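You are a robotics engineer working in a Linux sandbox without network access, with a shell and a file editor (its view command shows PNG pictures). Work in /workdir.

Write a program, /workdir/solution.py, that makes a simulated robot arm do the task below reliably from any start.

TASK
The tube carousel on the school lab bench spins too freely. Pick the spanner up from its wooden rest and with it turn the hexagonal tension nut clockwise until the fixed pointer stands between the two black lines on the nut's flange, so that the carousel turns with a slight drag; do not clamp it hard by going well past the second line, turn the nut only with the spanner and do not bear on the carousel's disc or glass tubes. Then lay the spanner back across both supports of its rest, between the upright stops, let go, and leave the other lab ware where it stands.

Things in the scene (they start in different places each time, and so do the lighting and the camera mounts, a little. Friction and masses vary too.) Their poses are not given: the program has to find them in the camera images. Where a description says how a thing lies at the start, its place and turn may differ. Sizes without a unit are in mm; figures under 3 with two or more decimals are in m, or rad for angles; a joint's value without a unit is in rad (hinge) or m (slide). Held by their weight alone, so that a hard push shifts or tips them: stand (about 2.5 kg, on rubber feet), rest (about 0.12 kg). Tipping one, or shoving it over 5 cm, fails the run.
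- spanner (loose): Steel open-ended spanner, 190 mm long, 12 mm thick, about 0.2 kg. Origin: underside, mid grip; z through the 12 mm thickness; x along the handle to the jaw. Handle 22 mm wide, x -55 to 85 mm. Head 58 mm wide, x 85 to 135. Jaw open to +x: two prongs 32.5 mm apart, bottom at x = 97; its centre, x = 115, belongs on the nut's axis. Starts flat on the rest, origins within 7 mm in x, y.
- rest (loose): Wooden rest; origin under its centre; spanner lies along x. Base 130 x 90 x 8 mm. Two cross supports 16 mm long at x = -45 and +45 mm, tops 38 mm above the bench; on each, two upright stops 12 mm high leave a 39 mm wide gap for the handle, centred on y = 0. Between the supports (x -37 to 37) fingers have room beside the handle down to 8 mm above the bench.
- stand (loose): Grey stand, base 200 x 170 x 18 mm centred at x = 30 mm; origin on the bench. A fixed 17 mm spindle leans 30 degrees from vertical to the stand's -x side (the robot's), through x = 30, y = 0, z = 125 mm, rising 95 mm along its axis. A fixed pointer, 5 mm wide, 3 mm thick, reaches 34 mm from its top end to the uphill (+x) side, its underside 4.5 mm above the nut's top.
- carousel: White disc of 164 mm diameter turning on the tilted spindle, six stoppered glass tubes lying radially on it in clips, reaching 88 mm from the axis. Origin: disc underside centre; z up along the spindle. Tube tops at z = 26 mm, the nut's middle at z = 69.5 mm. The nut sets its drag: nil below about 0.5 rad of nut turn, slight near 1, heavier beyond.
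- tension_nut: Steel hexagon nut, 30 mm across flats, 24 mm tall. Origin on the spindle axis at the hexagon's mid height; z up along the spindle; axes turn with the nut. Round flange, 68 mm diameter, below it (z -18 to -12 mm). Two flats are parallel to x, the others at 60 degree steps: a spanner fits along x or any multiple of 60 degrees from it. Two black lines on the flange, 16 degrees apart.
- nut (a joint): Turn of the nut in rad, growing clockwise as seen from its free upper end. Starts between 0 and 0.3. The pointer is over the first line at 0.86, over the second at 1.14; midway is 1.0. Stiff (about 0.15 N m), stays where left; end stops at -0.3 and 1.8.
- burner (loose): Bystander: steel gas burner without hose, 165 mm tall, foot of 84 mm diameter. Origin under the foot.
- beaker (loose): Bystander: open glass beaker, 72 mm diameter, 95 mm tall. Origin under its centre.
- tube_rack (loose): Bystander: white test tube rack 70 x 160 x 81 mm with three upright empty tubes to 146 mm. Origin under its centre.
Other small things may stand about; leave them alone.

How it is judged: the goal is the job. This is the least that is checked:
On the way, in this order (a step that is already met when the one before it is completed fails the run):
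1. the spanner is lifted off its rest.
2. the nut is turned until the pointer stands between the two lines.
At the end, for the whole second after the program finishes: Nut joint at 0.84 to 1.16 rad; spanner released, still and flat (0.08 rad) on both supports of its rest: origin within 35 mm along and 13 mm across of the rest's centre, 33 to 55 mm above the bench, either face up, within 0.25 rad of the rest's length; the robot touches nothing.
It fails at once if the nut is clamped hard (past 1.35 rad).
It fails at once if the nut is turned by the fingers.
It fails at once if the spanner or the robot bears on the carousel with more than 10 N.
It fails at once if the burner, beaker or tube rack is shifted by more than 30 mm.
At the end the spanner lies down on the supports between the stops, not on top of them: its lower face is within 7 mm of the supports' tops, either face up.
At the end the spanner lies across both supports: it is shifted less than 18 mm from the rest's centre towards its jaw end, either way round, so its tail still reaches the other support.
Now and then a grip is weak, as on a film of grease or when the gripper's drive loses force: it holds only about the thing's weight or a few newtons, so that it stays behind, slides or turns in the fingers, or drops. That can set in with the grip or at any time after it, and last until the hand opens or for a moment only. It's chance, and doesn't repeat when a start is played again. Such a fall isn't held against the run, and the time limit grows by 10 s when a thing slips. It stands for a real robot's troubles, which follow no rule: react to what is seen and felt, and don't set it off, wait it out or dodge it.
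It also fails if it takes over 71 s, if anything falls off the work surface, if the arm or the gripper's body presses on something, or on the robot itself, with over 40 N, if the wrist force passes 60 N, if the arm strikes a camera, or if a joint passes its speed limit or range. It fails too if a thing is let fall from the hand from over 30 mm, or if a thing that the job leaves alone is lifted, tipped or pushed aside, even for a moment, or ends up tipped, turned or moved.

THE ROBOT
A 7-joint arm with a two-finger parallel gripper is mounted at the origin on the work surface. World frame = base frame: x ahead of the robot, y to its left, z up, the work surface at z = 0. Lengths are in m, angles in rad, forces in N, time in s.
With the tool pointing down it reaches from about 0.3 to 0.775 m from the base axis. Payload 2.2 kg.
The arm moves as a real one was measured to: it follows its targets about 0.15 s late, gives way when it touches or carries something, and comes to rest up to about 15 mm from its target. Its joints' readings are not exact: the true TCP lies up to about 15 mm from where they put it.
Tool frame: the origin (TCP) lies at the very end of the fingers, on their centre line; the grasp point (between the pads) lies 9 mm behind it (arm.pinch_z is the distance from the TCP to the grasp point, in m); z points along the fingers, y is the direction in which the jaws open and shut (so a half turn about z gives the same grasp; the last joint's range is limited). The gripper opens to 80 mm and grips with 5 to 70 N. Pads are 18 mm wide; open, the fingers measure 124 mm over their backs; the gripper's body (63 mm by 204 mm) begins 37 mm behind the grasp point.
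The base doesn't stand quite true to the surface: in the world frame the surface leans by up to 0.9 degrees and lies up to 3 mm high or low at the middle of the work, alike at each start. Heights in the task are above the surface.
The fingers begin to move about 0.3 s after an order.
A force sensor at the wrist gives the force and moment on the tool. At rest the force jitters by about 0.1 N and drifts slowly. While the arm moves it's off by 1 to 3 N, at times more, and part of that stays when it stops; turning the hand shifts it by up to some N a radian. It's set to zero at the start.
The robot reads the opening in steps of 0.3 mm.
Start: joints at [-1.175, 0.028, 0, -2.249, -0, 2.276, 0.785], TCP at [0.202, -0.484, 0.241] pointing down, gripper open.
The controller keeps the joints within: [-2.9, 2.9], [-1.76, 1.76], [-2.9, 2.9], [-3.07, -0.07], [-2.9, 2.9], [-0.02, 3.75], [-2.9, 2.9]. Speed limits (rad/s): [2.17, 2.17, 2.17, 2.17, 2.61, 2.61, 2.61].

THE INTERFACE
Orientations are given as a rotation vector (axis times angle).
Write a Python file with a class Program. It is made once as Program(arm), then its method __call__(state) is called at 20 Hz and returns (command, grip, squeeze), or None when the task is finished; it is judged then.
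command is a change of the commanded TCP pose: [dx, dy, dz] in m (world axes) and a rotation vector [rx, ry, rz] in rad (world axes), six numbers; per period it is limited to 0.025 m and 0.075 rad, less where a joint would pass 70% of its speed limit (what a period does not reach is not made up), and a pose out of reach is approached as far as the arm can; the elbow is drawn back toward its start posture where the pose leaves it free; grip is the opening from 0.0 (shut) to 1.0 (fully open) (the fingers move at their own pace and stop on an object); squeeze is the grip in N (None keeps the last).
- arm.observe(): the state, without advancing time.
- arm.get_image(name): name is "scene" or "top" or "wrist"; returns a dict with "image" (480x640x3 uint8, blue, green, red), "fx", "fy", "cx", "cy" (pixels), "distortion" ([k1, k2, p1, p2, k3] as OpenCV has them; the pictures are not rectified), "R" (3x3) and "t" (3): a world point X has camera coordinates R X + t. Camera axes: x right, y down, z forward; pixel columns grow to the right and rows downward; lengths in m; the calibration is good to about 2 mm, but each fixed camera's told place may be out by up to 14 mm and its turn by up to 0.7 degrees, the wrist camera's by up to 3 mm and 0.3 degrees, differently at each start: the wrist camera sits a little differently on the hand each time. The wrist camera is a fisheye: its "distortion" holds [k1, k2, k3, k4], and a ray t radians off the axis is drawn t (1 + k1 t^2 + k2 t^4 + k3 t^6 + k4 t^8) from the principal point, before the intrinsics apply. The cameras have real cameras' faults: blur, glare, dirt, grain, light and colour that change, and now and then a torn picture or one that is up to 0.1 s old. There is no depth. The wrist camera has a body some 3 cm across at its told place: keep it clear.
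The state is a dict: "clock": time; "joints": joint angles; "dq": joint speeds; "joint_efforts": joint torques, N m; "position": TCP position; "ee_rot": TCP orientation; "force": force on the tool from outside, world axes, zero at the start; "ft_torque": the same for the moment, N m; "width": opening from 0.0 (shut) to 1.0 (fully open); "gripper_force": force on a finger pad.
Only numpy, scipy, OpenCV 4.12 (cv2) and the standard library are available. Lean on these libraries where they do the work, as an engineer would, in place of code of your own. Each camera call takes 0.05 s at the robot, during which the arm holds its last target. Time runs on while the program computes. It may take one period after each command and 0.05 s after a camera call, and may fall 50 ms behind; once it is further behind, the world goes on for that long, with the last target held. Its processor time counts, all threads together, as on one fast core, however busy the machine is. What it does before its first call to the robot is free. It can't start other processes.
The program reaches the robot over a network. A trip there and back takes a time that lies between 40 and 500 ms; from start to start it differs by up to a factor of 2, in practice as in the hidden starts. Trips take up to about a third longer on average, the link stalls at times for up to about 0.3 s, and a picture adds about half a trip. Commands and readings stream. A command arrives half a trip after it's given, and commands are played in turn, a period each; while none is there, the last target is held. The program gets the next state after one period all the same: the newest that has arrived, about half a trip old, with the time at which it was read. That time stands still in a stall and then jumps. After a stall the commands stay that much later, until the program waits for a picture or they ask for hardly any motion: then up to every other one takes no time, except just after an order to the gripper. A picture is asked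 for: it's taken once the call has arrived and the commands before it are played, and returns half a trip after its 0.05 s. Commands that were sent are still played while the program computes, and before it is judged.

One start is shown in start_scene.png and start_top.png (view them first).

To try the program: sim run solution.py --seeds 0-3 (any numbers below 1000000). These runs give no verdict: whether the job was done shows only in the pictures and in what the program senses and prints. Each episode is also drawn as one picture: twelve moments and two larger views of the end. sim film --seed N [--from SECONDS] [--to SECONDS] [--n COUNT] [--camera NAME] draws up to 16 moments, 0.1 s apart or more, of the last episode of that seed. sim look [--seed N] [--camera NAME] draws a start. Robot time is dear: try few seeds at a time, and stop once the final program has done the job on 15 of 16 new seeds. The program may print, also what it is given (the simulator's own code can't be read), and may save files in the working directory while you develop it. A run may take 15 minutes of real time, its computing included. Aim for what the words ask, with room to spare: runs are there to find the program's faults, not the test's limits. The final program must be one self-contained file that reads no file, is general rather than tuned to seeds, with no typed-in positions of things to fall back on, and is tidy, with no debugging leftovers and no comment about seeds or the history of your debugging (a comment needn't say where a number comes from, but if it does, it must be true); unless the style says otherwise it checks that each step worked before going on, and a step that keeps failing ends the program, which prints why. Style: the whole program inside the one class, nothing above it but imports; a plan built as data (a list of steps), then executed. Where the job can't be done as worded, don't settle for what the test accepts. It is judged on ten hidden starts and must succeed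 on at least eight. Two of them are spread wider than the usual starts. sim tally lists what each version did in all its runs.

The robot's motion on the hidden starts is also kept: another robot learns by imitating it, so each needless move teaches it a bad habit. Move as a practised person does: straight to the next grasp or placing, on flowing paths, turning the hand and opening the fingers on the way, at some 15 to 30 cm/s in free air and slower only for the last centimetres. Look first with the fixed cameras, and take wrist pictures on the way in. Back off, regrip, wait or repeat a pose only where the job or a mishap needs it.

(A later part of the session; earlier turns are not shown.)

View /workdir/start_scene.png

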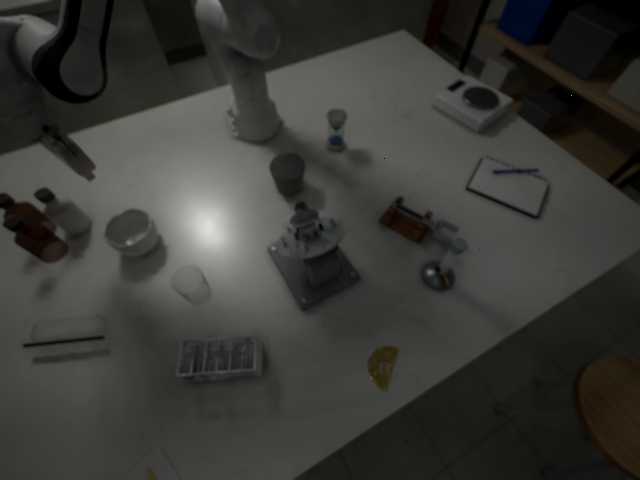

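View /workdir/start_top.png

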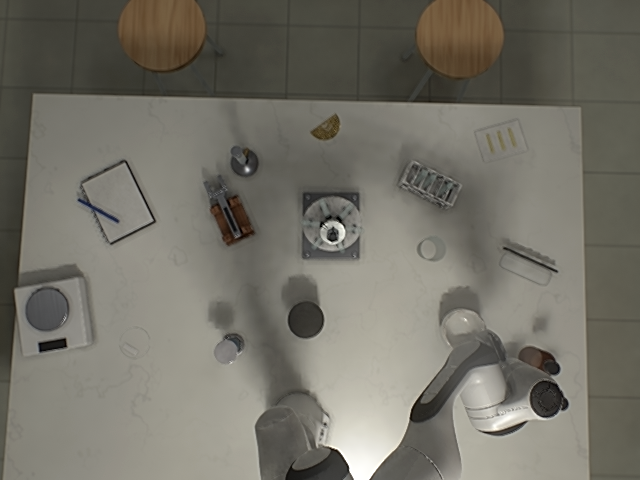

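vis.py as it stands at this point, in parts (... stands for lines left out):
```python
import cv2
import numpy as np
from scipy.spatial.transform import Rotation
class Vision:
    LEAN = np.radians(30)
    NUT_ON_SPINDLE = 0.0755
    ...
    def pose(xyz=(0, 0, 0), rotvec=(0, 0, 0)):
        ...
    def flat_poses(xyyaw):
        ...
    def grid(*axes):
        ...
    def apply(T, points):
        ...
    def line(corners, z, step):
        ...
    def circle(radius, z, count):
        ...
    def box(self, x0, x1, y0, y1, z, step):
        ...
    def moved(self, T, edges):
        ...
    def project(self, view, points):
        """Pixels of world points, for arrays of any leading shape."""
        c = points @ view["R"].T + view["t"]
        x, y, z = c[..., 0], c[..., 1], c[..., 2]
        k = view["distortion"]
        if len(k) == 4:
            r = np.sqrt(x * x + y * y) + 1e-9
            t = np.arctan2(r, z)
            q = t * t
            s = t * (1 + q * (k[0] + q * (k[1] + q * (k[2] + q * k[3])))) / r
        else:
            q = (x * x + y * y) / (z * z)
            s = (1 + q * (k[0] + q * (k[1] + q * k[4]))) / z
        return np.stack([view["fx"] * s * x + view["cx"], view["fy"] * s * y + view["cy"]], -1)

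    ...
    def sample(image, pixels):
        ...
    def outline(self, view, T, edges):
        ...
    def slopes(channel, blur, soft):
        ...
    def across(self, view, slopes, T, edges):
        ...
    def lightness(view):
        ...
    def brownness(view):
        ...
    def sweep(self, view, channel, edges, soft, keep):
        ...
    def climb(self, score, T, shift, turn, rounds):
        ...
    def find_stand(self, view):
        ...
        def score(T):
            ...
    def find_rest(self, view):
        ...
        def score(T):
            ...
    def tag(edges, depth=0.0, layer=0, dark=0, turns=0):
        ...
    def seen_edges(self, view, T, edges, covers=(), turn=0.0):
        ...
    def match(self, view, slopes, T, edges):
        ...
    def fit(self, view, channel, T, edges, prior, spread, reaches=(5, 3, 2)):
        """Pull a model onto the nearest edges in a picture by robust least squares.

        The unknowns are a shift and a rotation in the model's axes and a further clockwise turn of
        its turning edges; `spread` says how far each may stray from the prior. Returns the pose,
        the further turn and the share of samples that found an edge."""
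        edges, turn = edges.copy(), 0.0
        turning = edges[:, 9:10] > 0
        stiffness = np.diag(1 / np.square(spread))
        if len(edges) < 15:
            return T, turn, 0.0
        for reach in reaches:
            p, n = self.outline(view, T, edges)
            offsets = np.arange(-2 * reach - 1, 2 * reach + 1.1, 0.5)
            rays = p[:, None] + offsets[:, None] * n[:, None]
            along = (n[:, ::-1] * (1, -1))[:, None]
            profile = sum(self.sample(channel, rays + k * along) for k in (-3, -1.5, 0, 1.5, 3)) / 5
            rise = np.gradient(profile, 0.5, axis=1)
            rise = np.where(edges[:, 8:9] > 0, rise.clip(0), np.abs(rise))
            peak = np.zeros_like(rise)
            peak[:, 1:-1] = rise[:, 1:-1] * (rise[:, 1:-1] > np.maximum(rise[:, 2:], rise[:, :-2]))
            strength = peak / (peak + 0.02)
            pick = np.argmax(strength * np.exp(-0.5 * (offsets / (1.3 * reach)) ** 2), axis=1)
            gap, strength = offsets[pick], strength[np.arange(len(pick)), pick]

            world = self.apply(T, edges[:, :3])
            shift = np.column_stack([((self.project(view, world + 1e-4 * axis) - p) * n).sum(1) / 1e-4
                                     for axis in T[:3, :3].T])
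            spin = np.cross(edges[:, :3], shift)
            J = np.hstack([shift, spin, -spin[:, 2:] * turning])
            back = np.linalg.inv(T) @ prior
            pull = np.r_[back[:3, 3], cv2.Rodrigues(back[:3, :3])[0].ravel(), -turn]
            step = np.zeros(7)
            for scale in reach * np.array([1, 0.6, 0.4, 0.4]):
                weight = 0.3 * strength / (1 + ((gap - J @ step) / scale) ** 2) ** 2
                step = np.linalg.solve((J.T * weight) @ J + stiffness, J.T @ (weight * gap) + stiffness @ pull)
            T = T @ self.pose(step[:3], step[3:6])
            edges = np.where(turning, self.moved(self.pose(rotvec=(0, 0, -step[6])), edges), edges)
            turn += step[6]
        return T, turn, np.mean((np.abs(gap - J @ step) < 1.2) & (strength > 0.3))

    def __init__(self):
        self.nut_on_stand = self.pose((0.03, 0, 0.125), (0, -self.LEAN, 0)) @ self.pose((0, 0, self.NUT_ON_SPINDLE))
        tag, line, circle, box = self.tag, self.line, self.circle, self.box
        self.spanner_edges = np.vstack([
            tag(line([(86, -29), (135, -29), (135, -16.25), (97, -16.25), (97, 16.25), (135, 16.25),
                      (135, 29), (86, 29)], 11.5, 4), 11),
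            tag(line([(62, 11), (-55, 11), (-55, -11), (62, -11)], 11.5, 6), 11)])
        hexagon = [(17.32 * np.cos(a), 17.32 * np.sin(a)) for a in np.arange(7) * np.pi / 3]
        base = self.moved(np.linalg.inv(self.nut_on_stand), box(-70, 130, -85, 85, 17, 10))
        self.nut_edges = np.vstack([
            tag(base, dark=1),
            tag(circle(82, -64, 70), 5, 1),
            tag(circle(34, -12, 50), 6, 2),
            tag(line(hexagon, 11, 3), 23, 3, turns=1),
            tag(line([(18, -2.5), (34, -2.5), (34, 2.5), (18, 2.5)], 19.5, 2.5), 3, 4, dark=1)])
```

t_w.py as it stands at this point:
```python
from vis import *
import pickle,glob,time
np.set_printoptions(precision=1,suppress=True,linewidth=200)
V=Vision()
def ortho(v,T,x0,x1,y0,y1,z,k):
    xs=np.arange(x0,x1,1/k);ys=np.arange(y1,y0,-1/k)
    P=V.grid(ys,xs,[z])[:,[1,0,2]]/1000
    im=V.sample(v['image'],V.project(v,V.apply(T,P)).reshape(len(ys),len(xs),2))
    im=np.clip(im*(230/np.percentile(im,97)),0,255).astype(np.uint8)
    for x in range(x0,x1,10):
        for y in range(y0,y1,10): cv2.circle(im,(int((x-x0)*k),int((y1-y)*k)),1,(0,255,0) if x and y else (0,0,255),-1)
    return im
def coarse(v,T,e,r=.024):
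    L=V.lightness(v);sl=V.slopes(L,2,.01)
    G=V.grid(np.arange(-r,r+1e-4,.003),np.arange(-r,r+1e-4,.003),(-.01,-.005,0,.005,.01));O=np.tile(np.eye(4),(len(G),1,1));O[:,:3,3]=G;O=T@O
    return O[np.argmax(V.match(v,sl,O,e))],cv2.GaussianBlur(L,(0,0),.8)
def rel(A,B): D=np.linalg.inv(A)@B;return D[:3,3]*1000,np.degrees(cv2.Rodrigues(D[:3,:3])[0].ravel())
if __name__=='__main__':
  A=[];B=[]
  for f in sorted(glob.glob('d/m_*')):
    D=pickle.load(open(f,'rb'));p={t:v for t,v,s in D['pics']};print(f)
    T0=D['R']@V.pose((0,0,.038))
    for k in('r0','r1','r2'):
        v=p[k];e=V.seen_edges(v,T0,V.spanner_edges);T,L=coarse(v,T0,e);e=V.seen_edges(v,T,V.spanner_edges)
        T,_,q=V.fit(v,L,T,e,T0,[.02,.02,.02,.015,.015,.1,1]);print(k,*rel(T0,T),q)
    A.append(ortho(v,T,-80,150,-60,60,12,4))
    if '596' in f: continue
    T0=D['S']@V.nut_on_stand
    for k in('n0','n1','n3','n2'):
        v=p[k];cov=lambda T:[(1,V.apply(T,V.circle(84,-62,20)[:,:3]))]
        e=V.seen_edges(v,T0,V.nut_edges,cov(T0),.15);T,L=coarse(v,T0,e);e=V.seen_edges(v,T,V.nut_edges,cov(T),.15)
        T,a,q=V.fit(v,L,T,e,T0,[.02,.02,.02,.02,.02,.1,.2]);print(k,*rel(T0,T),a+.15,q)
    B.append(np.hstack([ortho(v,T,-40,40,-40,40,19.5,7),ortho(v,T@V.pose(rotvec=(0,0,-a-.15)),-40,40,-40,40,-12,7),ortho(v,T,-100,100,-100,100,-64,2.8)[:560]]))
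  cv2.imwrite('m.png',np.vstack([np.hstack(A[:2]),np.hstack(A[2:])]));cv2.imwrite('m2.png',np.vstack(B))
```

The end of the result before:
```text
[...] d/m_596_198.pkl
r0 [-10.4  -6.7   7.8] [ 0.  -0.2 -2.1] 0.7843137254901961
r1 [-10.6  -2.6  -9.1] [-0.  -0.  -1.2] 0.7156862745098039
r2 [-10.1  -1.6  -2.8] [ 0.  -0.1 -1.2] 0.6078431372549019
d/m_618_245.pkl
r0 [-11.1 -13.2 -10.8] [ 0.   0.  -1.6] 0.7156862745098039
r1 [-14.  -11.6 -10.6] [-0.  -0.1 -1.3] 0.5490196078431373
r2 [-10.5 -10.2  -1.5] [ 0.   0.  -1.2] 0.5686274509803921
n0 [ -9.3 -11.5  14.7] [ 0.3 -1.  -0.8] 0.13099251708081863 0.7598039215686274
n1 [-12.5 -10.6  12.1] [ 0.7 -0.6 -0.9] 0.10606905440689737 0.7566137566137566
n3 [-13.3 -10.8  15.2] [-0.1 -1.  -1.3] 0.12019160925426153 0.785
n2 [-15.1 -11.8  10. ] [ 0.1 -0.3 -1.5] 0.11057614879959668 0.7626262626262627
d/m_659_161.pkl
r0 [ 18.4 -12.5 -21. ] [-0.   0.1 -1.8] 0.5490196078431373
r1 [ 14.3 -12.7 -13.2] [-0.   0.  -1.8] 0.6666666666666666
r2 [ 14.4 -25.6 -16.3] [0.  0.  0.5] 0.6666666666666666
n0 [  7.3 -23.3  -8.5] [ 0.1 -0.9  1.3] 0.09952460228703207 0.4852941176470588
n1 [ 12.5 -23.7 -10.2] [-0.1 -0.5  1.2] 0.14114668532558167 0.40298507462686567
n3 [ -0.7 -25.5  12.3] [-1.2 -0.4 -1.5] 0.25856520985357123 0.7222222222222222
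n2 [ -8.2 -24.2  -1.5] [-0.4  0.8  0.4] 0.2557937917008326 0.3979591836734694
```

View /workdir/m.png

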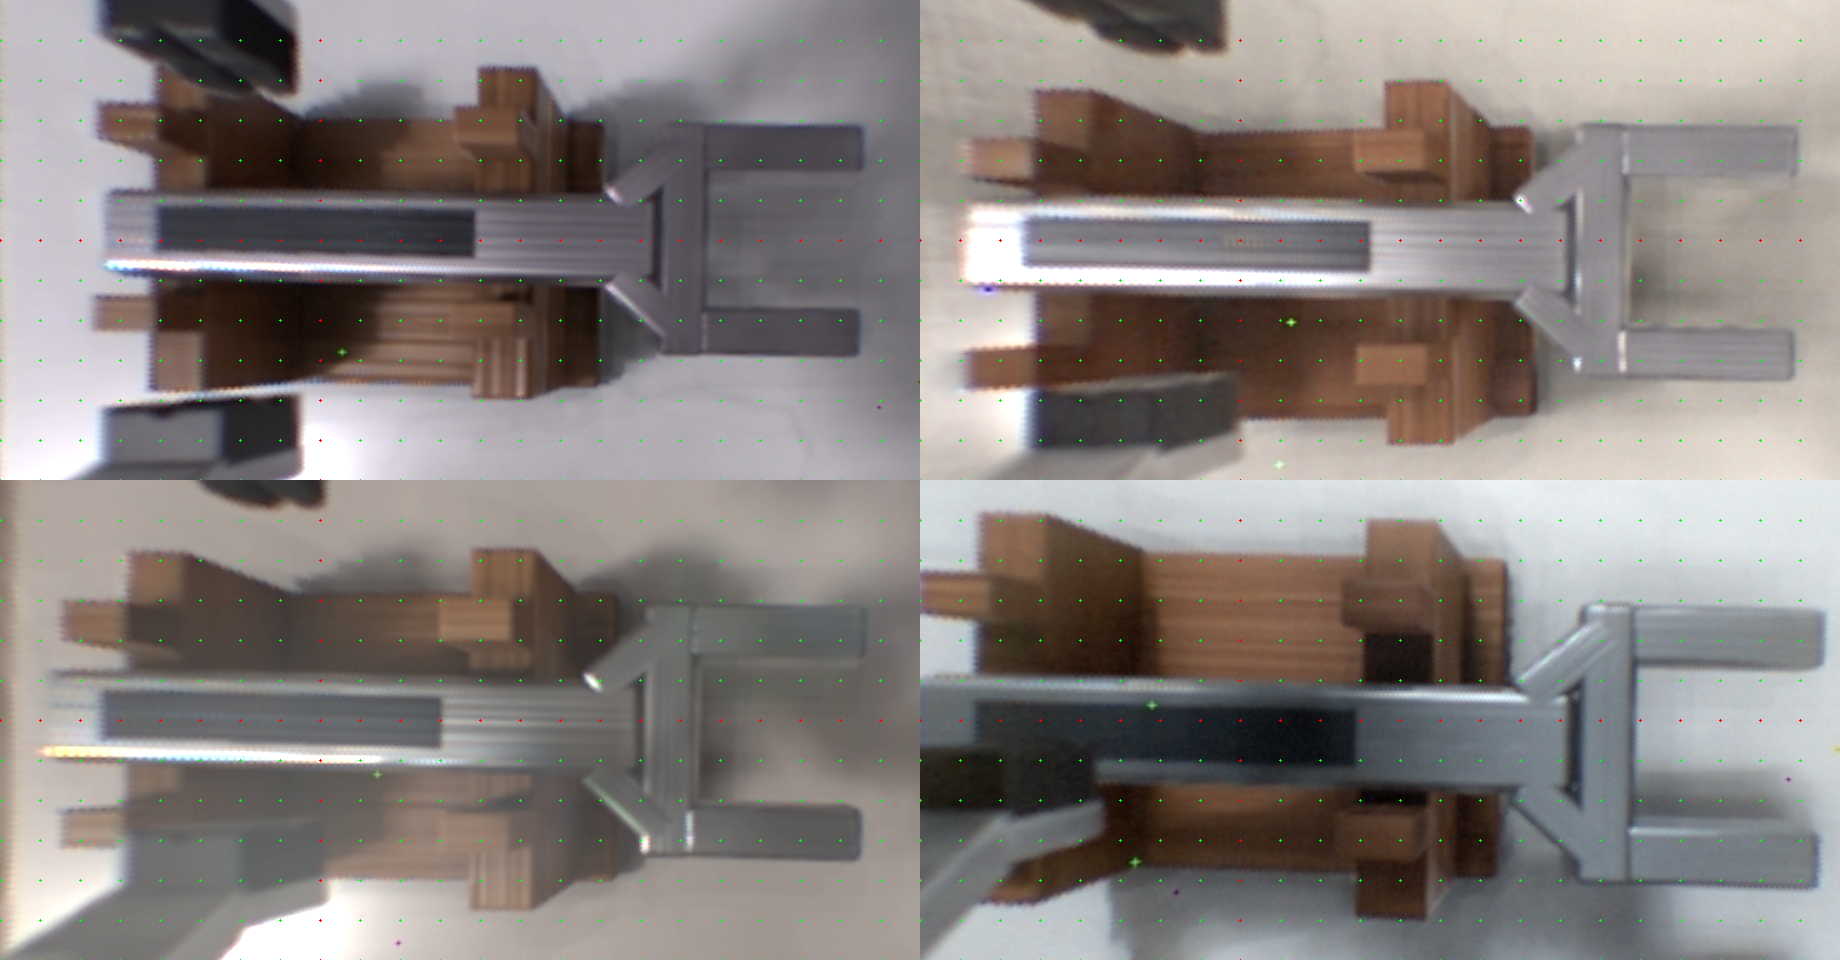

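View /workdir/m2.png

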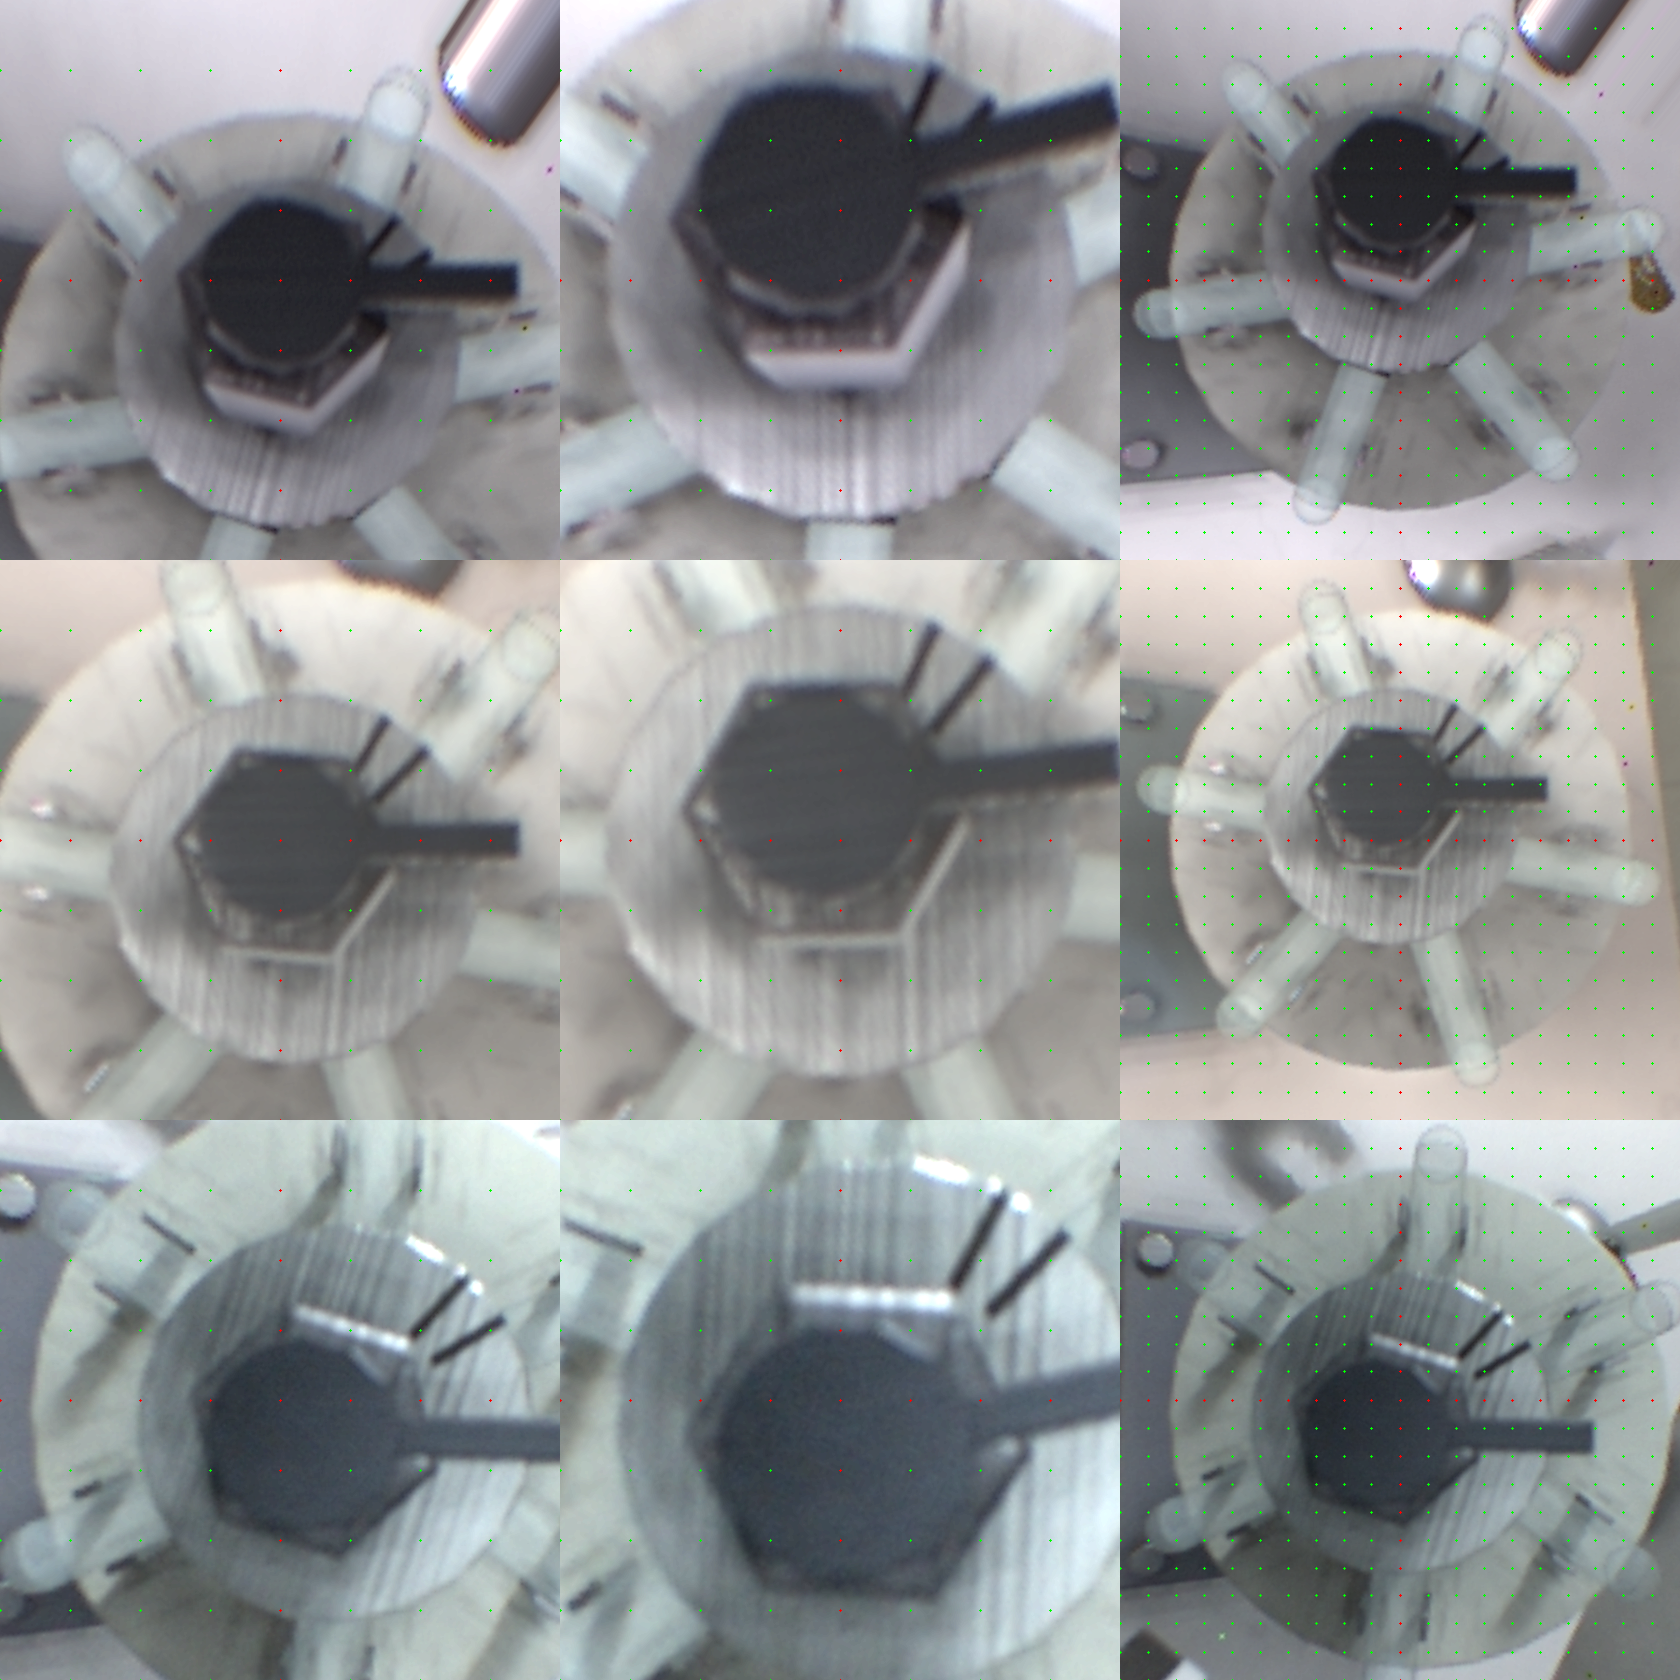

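```bash
cd /workdir; python3 - <<'E'
s=open('vis.py').read()
i=s.index("    def __init__(self):")
s=s[:i]+'''    def locate(self, view, channel, prior, model, covers, spread, window, turn=0.0, tries=3):
        """Search a window round the prior pose for a model, and fit the likeliest places.

        Returns the pose, the nut's turn and the quality (0 to 1) of the best fit."""
        sharp = cv2.GaussianBlur(channel, (0, 0), 0.8)
        edges = self.seen_edges(view, prior, model, covers(prior), turn)
        if len(edges) < 15:
            return prior, turn, 0.0
        edges = edges[::1 + len(edges) // 130]
        world = self.apply(prior, edges[:, :3])
        eye = -view["R"].T @ view["t"]
        ray = world[np.argmin(np.linalg.norm(world - eye, axis=1))] - eye
        step = 0.02 * np.linalg.norm(ray)
        wide, deep = np.ceil(window[0] / step), np.ceil(window[1] / (1.6 * step))
        cells = self.grid(*[np.arange(-wide, wide + 1)] * 2, np.arange(-deep, deep + 1))
        shifts = cells @ np.array([prior[:3, 0], prior[:3, 1], 1.6 * ray / np.linalg.norm(ray)]) * step
        normals = self.outline(view, prior, edges)[1].astype(np.float32)
        pixels = self.project(view, world.astype(np.float32) + shifts[:, None].astype(np.float32))
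        g = self.sample(self.slopes(channel, 1.8, 0.015), pixels)
        value = g[..., 0] * normals[:, 0] + g[..., 1] * normals[:, 1]
        score = np.where(edges[:, 8] > 0, value, np.abs(value)).mean(1)
        found = []
        for _ in range(tries):
            best = np.argmax(score)
            score[np.abs(cells - cells[best]).max(1) <= 1] = -1
            T = self.pose(shifts[best]) @ prior
            T, more, quality = self.fit(view, sharp, T, self.seen_edges(view, T, model, covers(T), turn),
                                        prior, spread)
            found.append((T, turn + more, quality))
        return max(found, key=lambda f: f[2])

    def nut_covers(self, T):
        return [(layer, self.apply(T, hull)) for layer, hull in self.nut_hulls]

    def __init__(self):
        self.nut_on_stand = self.pose((0.03, 0, 0.125), (0, -self.LEAN, 0)) @ self.pose((0, 0, self.NUT_ON_SPINDLE))
        tag, line, circle, box = self.tag, self.line, self.circle, self.box
        self.spanner_edges = np.vstack([
            tag(line([(86, -28.25), (135, -28.25), (135, -16.25), (97, -16.25), (97, 16.25), (135, 16.25),
                      (135, 28.25), (86, 28.25)], 11, 4), 10),
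            tag(line([(68, 11), (-55, 11), (-55, -11), (68, -11)], 10, 6), 8),
            tag(line([(-40, -6), (40, -6)], 12, 6), dark=1), tag(line([(40, 6), (-40, 6)], 12, 6), dark=1),
            tag(line([(40, -6), (40, 6)], 12, 2), dark=1), tag(line([(-40, 6), (-40, -6)], 12, 3), dark=1)])
        side = np.vstack([tag(line([(-25, -45), (30, -45)], 8, 4), dark=1),
                          tag(line([(37, -45), (53, -45)], 38, 2.5), dark=1),
                          tag(line([(-53, -45), (-37, -45)], 38, 2.5), dark=1)])
        self.rest_edges = np.vstack([
            side, self.moved(self.pose(rotvec=(0, 0, np.pi)), side),
            tag(line([(65, -45), (65, 45)], 8, 3), 8, dark=1),
            tag(line([(-53, 45), (-53, 31)], 38, 3), dark=1), tag(line([(-53, -31), (-53, -45)], 38, 3), dark=1)])
        hexagon = [(17.32 * np.cos(a), 17.32 * np.sin(a)) for a in np.arange(7) * np.pi / 3]
        base = self.moved(np.linalg.inv(self.nut_on_stand), box(-70, 130, -85, 85, 17, 10))
        stroke = np.vstack([line([(21, -0.8), (33, -0.8)], -11.7, 3), line([(33, 0.8), (21, 0.8)], -11.7, 3)])
        self.nut_edges = np.vstack([
            tag(base, dark=1),
            tag(circle(82, -64, 70), 5, 1),
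            tag(circle(34, -12.5, 50), 5, 2),
            *[tag(self.moved(self.pose(rotvec=(0, 0, a)), stroke), 0, 2, 1, 1) for a in (0.86, 1.14)],
            tag(line(hexagon, 11, 3), 23, 3, turns=1),
            tag(circle(11.5, 19.5, 24)[2:-2], 0, 4),
            tag(line([(16, -2.5), (34, -2.5), (34, 2.5), (16, 2.5)], 19.5, 2), 0, 4, dark=1)])
        self.nut_hulls = [(1, circle(84, -62, 20)[:, :3]), (2, circle(34, -14, 16)[:, :3]),
                          (3, np.vstack([circle(16.5, z, 12) for z in (-12, 12)])[:, :3]),
                          (4, circle(11, 19.5, 12)[:, :3]), (4, box(0, 34, -2.5, 2.5, 18, 3)[:, :3])]
'''
s=s.replace("""        c = points @ view["R"].T + view["t"]
""","""        c = points @ view["R"].T.astype(points.dtype) + view["t"].astype(points.dtype)
""").replace("""        k = view["distortion"]
""","""        k = [float(value) for value in view["distortion"]]
""").replace("return T, turn, np.mean((np.abs(gap - J @ step) < 1.2) & (strength > 0.3))","self.dbg=(edges,gap-J@step,weight,np.linalg.norm(shift[:,:2],axis=1))\n        return T, turn, np.mean(strength / (1 + ((gap - J @ step) / 1.3) ** 4))")
open('vis.py','w').write(s)
s=open('t_w.py').read()
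s=s[:s.index("if __name__")]+'''
def draw(v,items,k=2,crop=(0,380,130,510)):
    im=v['image'];im=np.clip(im*(230/np.percentile(im[:300,200:440],97)),0,255).astype(np.uint8)
    im=cv2.resize(im[crop[0]:crop[1],crop[2]:crop[3]],None,fx=k,fy=k,interpolation=cv2.INTER_CUBIC)
    for T,e,c in items:
        for p in V.outline(v,T,e)[0]: cv2.circle(im,tuple(np.round((p+.5-(crop[2],crop[0]))*k-.5).astype(int).tolist()),1,c,-1)
    return im
if __name__=='__main__':
  A=[];B=[];cv2.setNumThreads(1)
  for f in sorted(glob.glob('d/m_*')):
    D=pickle.load(open(f,'rb'));p={t:v for t,v,s in D['pics']};print(f)
    for k in('r0','r1','r2'):
        v=p[k];t=time.time();L=V.lightness(v)
        R,_,qr=V.locate(v,0.3*L-2*V.brownness(v),D['R'],V.rest_edges,lambda T:[(1,V.apply(T,V.box(-60,100,-14,14,50,20)[:,:3]))],[.02,.02,.02,.01,.01,.1,1],(.03,.025));t1=time.time()
        T0=R@V.pose((0,0,.038))
        T,_,q=V.locate(v,L,T0,V.spanner_edges,lambda T:[],[.01,.01,.005,.01,.01,.1,1],(.01,.004));print(k,*rel(D['R'],R),round(qr,2),*rel(T0,T),round(q,2),round(t1-t,3),round(time.time()-t1,3))
    A.append(ortho(v,T,-80,150,-60,60,12,4))
    if '596' in f: continue
    T0=D['S']@V.nut_on_stand;row=[]
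    for k in('n0','n1','n3','n2'):
        v=p[k];t=time.time()
        T,a,q=V.locate(v,V.lightness(v),T0,V.nut_edges,V.nut_covers,[.03,.03,.03,.02,.02,.1,.2],(.03,.025),.15);print(k,*rel(T0,T),round(a,3),round(q,2),round(time.time()-t,3))
        e=V.seen_edges(v,T,V.nut_edges,V.nut_covers(T),a);V.fit(v,cv2.GaussianBlur(V.lightness(v),(0,0),.8),T,e,T,[1]*7,(3,2))
        e_,r,w,s=V.dbg;print('   ',[round(np.average(r[m]/s[m]*1000,weights=w[m]+1e-9),2) for l in range(5) if (m:=e_[:,7]==l).any()])
        row.append(draw(v,[(T,e,(0,0,255))],1.7,(0,330,160,450)))
    B.append(np.hstack(row))
  cv2.imwrite('m.png',np.vstack([np.hstack(A[:2]),np.hstack(A[2:])]));cv2.imwrite('m2.png',np.vstack(B))
'''
open('t_w.py','w').write(s)
E
OMP_NUM_THREADS=1 python3 t_w.py
```

View /workdir/m.png

View /workdir/m2.png

```text
d/m_497_261.pkl
r0 [1.8 7.  4. ] [-0.  -0.1 -1.1] 0.83 [ 3.2 -3.4  2.6] [-0.  -0.1 -0.1] 0.68 0.023 0.012
r1 [1.1 8.5 4.5] [ 0.1 -0.1 -1.2] 0.8 [ 3.2 -3.6  3.8] [ 0.  -0.4  0.1] 0.69 0.031 0.013
r2 [-0.3  9.3  4.2] [ 0.2 -0.1 -1.4] 0.68 [ 4.3 -3.5  4.7] [ 0.1 -0.3  0.3] 0.67 0.048 0.013
n0 [-0.1  5.4  6.2] [-0.1 -0.7 -1.3] 0.239 0.69 0.032
    [np.float64(-0.19), np.float64(0.14), np.float64(-0.06), np.float64(-0.04), np.float64(-0.03)]
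n1 [-0.3  6.5  6.4] [ 0.4 -0.4 -1.4] 0.243 0.63 0.064
    [np.float64(0.0), np.float64(0.06), np.float64(-0.03), np.float64(-0.08), np.float64(-0.38)]
n3 [0.3 9.1 6.6] [ 0.7 -0.6 -1.8] 0.262 0.64 0.167
    [np.float64(-0.17), np.float64(0.1), np.float64(-0.09), np.float64(0.09), np.float64(-0.11)]
n2 [-0.1  7.3  7.2] [ 0.4 -0.6 -1.7] 0.264 0.65 0.117
    [np.float64(0.11), np.float64(0.14), np.float64(-0.12), np.float64(-0.01), np.float64(-0.05)]
d/m_596_198.pkl
r0 [-10.7 -10.5   6.3] [-0.1 -0.  -0.5] 0.82 [-0.2  3.8  0.6] [ 0.  -0.1 -1.5] 0.65 0.018 0.01
r1 [-11.   -9.    7.4] [-0.  -0.  -0.5] 0.74 [1.6 3.7 3.6] [-0.  -0.3 -1.7] 0.64 0.024 0.012
r2 [-11.4  -8.    7.4] [ 0.1 -0.1 -0.5] 0.69 [1.8 3.5 4.4] [ 0.  -0.2 -1.5] 0.6 0.034 0.013
d/m_618_245.pkl
r0 [ -7.7 -15.7   7.5] [-0.1 -0.  -1.4] 0.73 [-4.3  1.6 -0.9] [ 0.  -0.1 -1.5] 0.62 0.018 0.011
r1 [ -8.8 -13.5   7.9] [-0.1 -0.1 -1.6] 0.63 [-4.5  1.7 -0.3] [ 0.  -0.2 -1.6] 0.61 0.024 0.011
r2 [-10.2 -12.1   7.6] [-0.  -0.1 -1.4] 0.52 [-2.3  1.3  3.9] [ 0.  -0.1 -1.6] 0.56 0.033 0.012
n0 [ -9.1 -11.5  14.6] [ 0.3 -0.8 -0.8] 0.109 0.6 0.034
    [np.float64(-0.03), np.float64(0.15), np.float64(-0.11), np.float64(-0.04), np.float64(0.03)]
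n1 [-12.4 -10.7  12.3] [ 0.6 -0.5 -1.1] 0.115 0.6 0.037
    [np.float64(-0.19), np.float64(0.07), np.float64(-0.08), np.float64(0.02), np.float64(0.02)]
n3 [-13.1 -10.9  15.1] [-0.1 -0.9 -1.5] 0.09 0.59 0.058
    [np.float64(-0.42), np.float64(0.12), np.float64(-0.07), np.float64(0.07), np.float64(-0.09)]
n2 [-15.  -11.7  10.2] [ 0.  -0.3 -1.6] 0.098 0.6 0.058
    [np.float64(-0.09), np.float64(0.07), np.float64(-0.03), np.float64(0.15), np.float64(-0.11)]
d/m_659_161.pkl
r0 [ 12.8 -26.7   6.9] [ 0.1 -0.1 -1.4] 0.8 [ 0.2 -3.   2. ] [-0.  -0.1  0.1] 0.74 0.016 0.01
r1 [ 12.9 -25.    6.9] [ 0.1 -0.1 -1.5] 0.79 [ 0.3 -3.5  1.6] [-0.  -0.4  0.5] 0.71 0.024 0.01
r2 [ 12.2 -24.    6.7] [ 0.1 -0.1 -1.4] 0.71 [ 0.8 -3.4  3.4] [-0.  -0.4  0.5] 0.66 0.03 0.011
n0 [ -2.4 -28.3  12.2] [-1.1 -0.5 -1.7] 0.271 0.59 0.036
    [np.float64(0.04), np.float64(0.01), np.float64(-0.01), np.float64(0.0), np.float64(0.02)]
n1 [ -2.3 -28.7  12.8] [-0.8 -0.6 -1.4] 0.187 0.55 0.072
    [np.float64(0.1), np.float64(-0.02), np.float64(0.02), np.float64(-0.06), np.float64(0.06)]
n3 [ -1.2 -25.6  12.7] [-1.1 -0.6 -1.2] 0.277 0.56 0.142
    [np.float64(0.01), np.float64(-0.05), np.float64(0.02), np.float64(0.05), np.float64(0.0)]
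n2 [ -2.2 -28.2  12.8] [-1.2 -0.4 -0.9] 0.153 0.53 0.127
    [np.float64(-0.04), np.float64(0.07), np.float64(-0.11), np.float64(0.02), np.float64(-0.01)]
```

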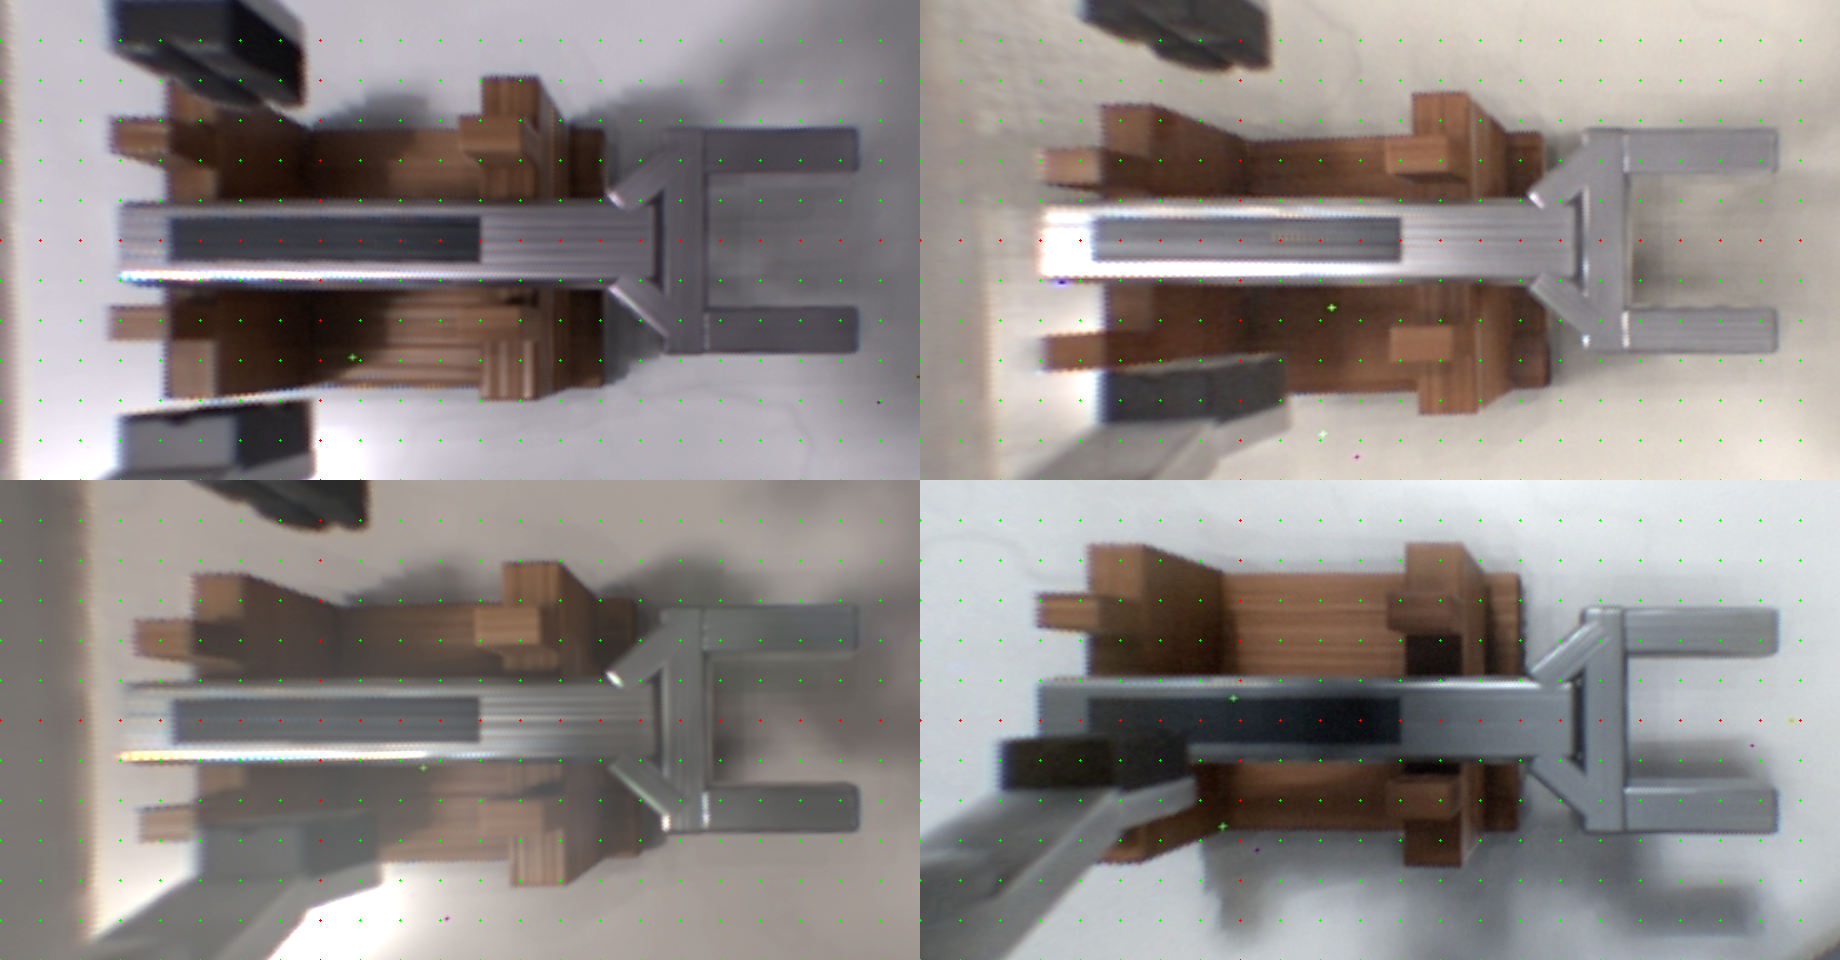

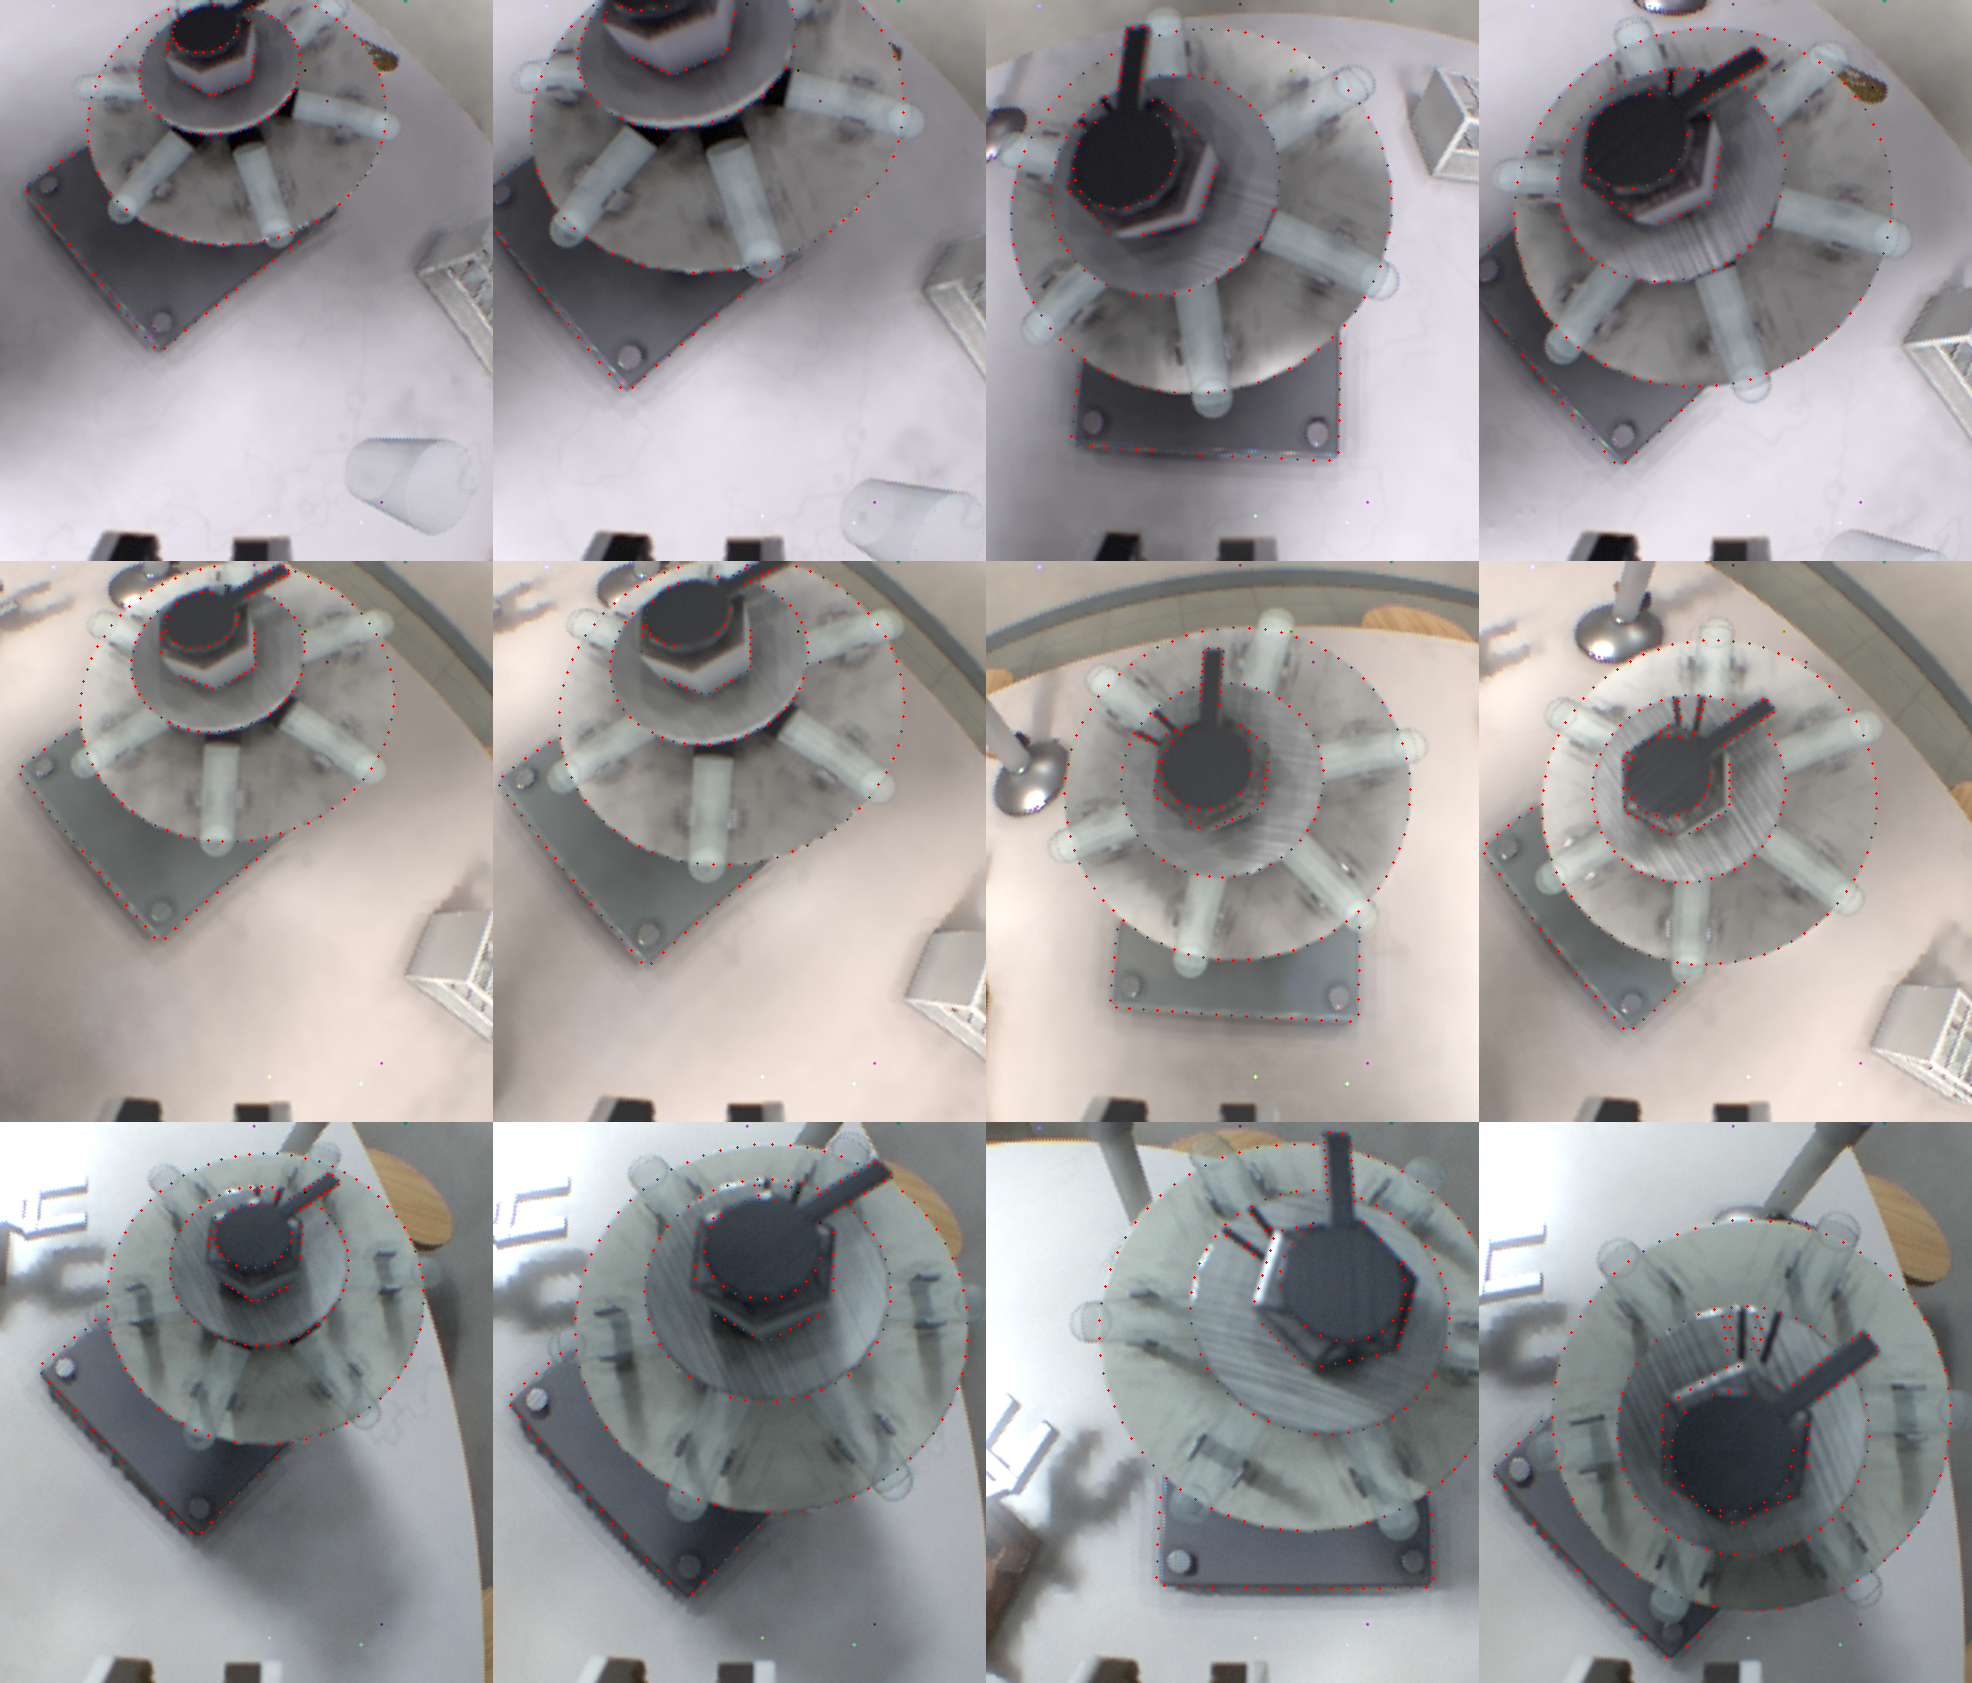

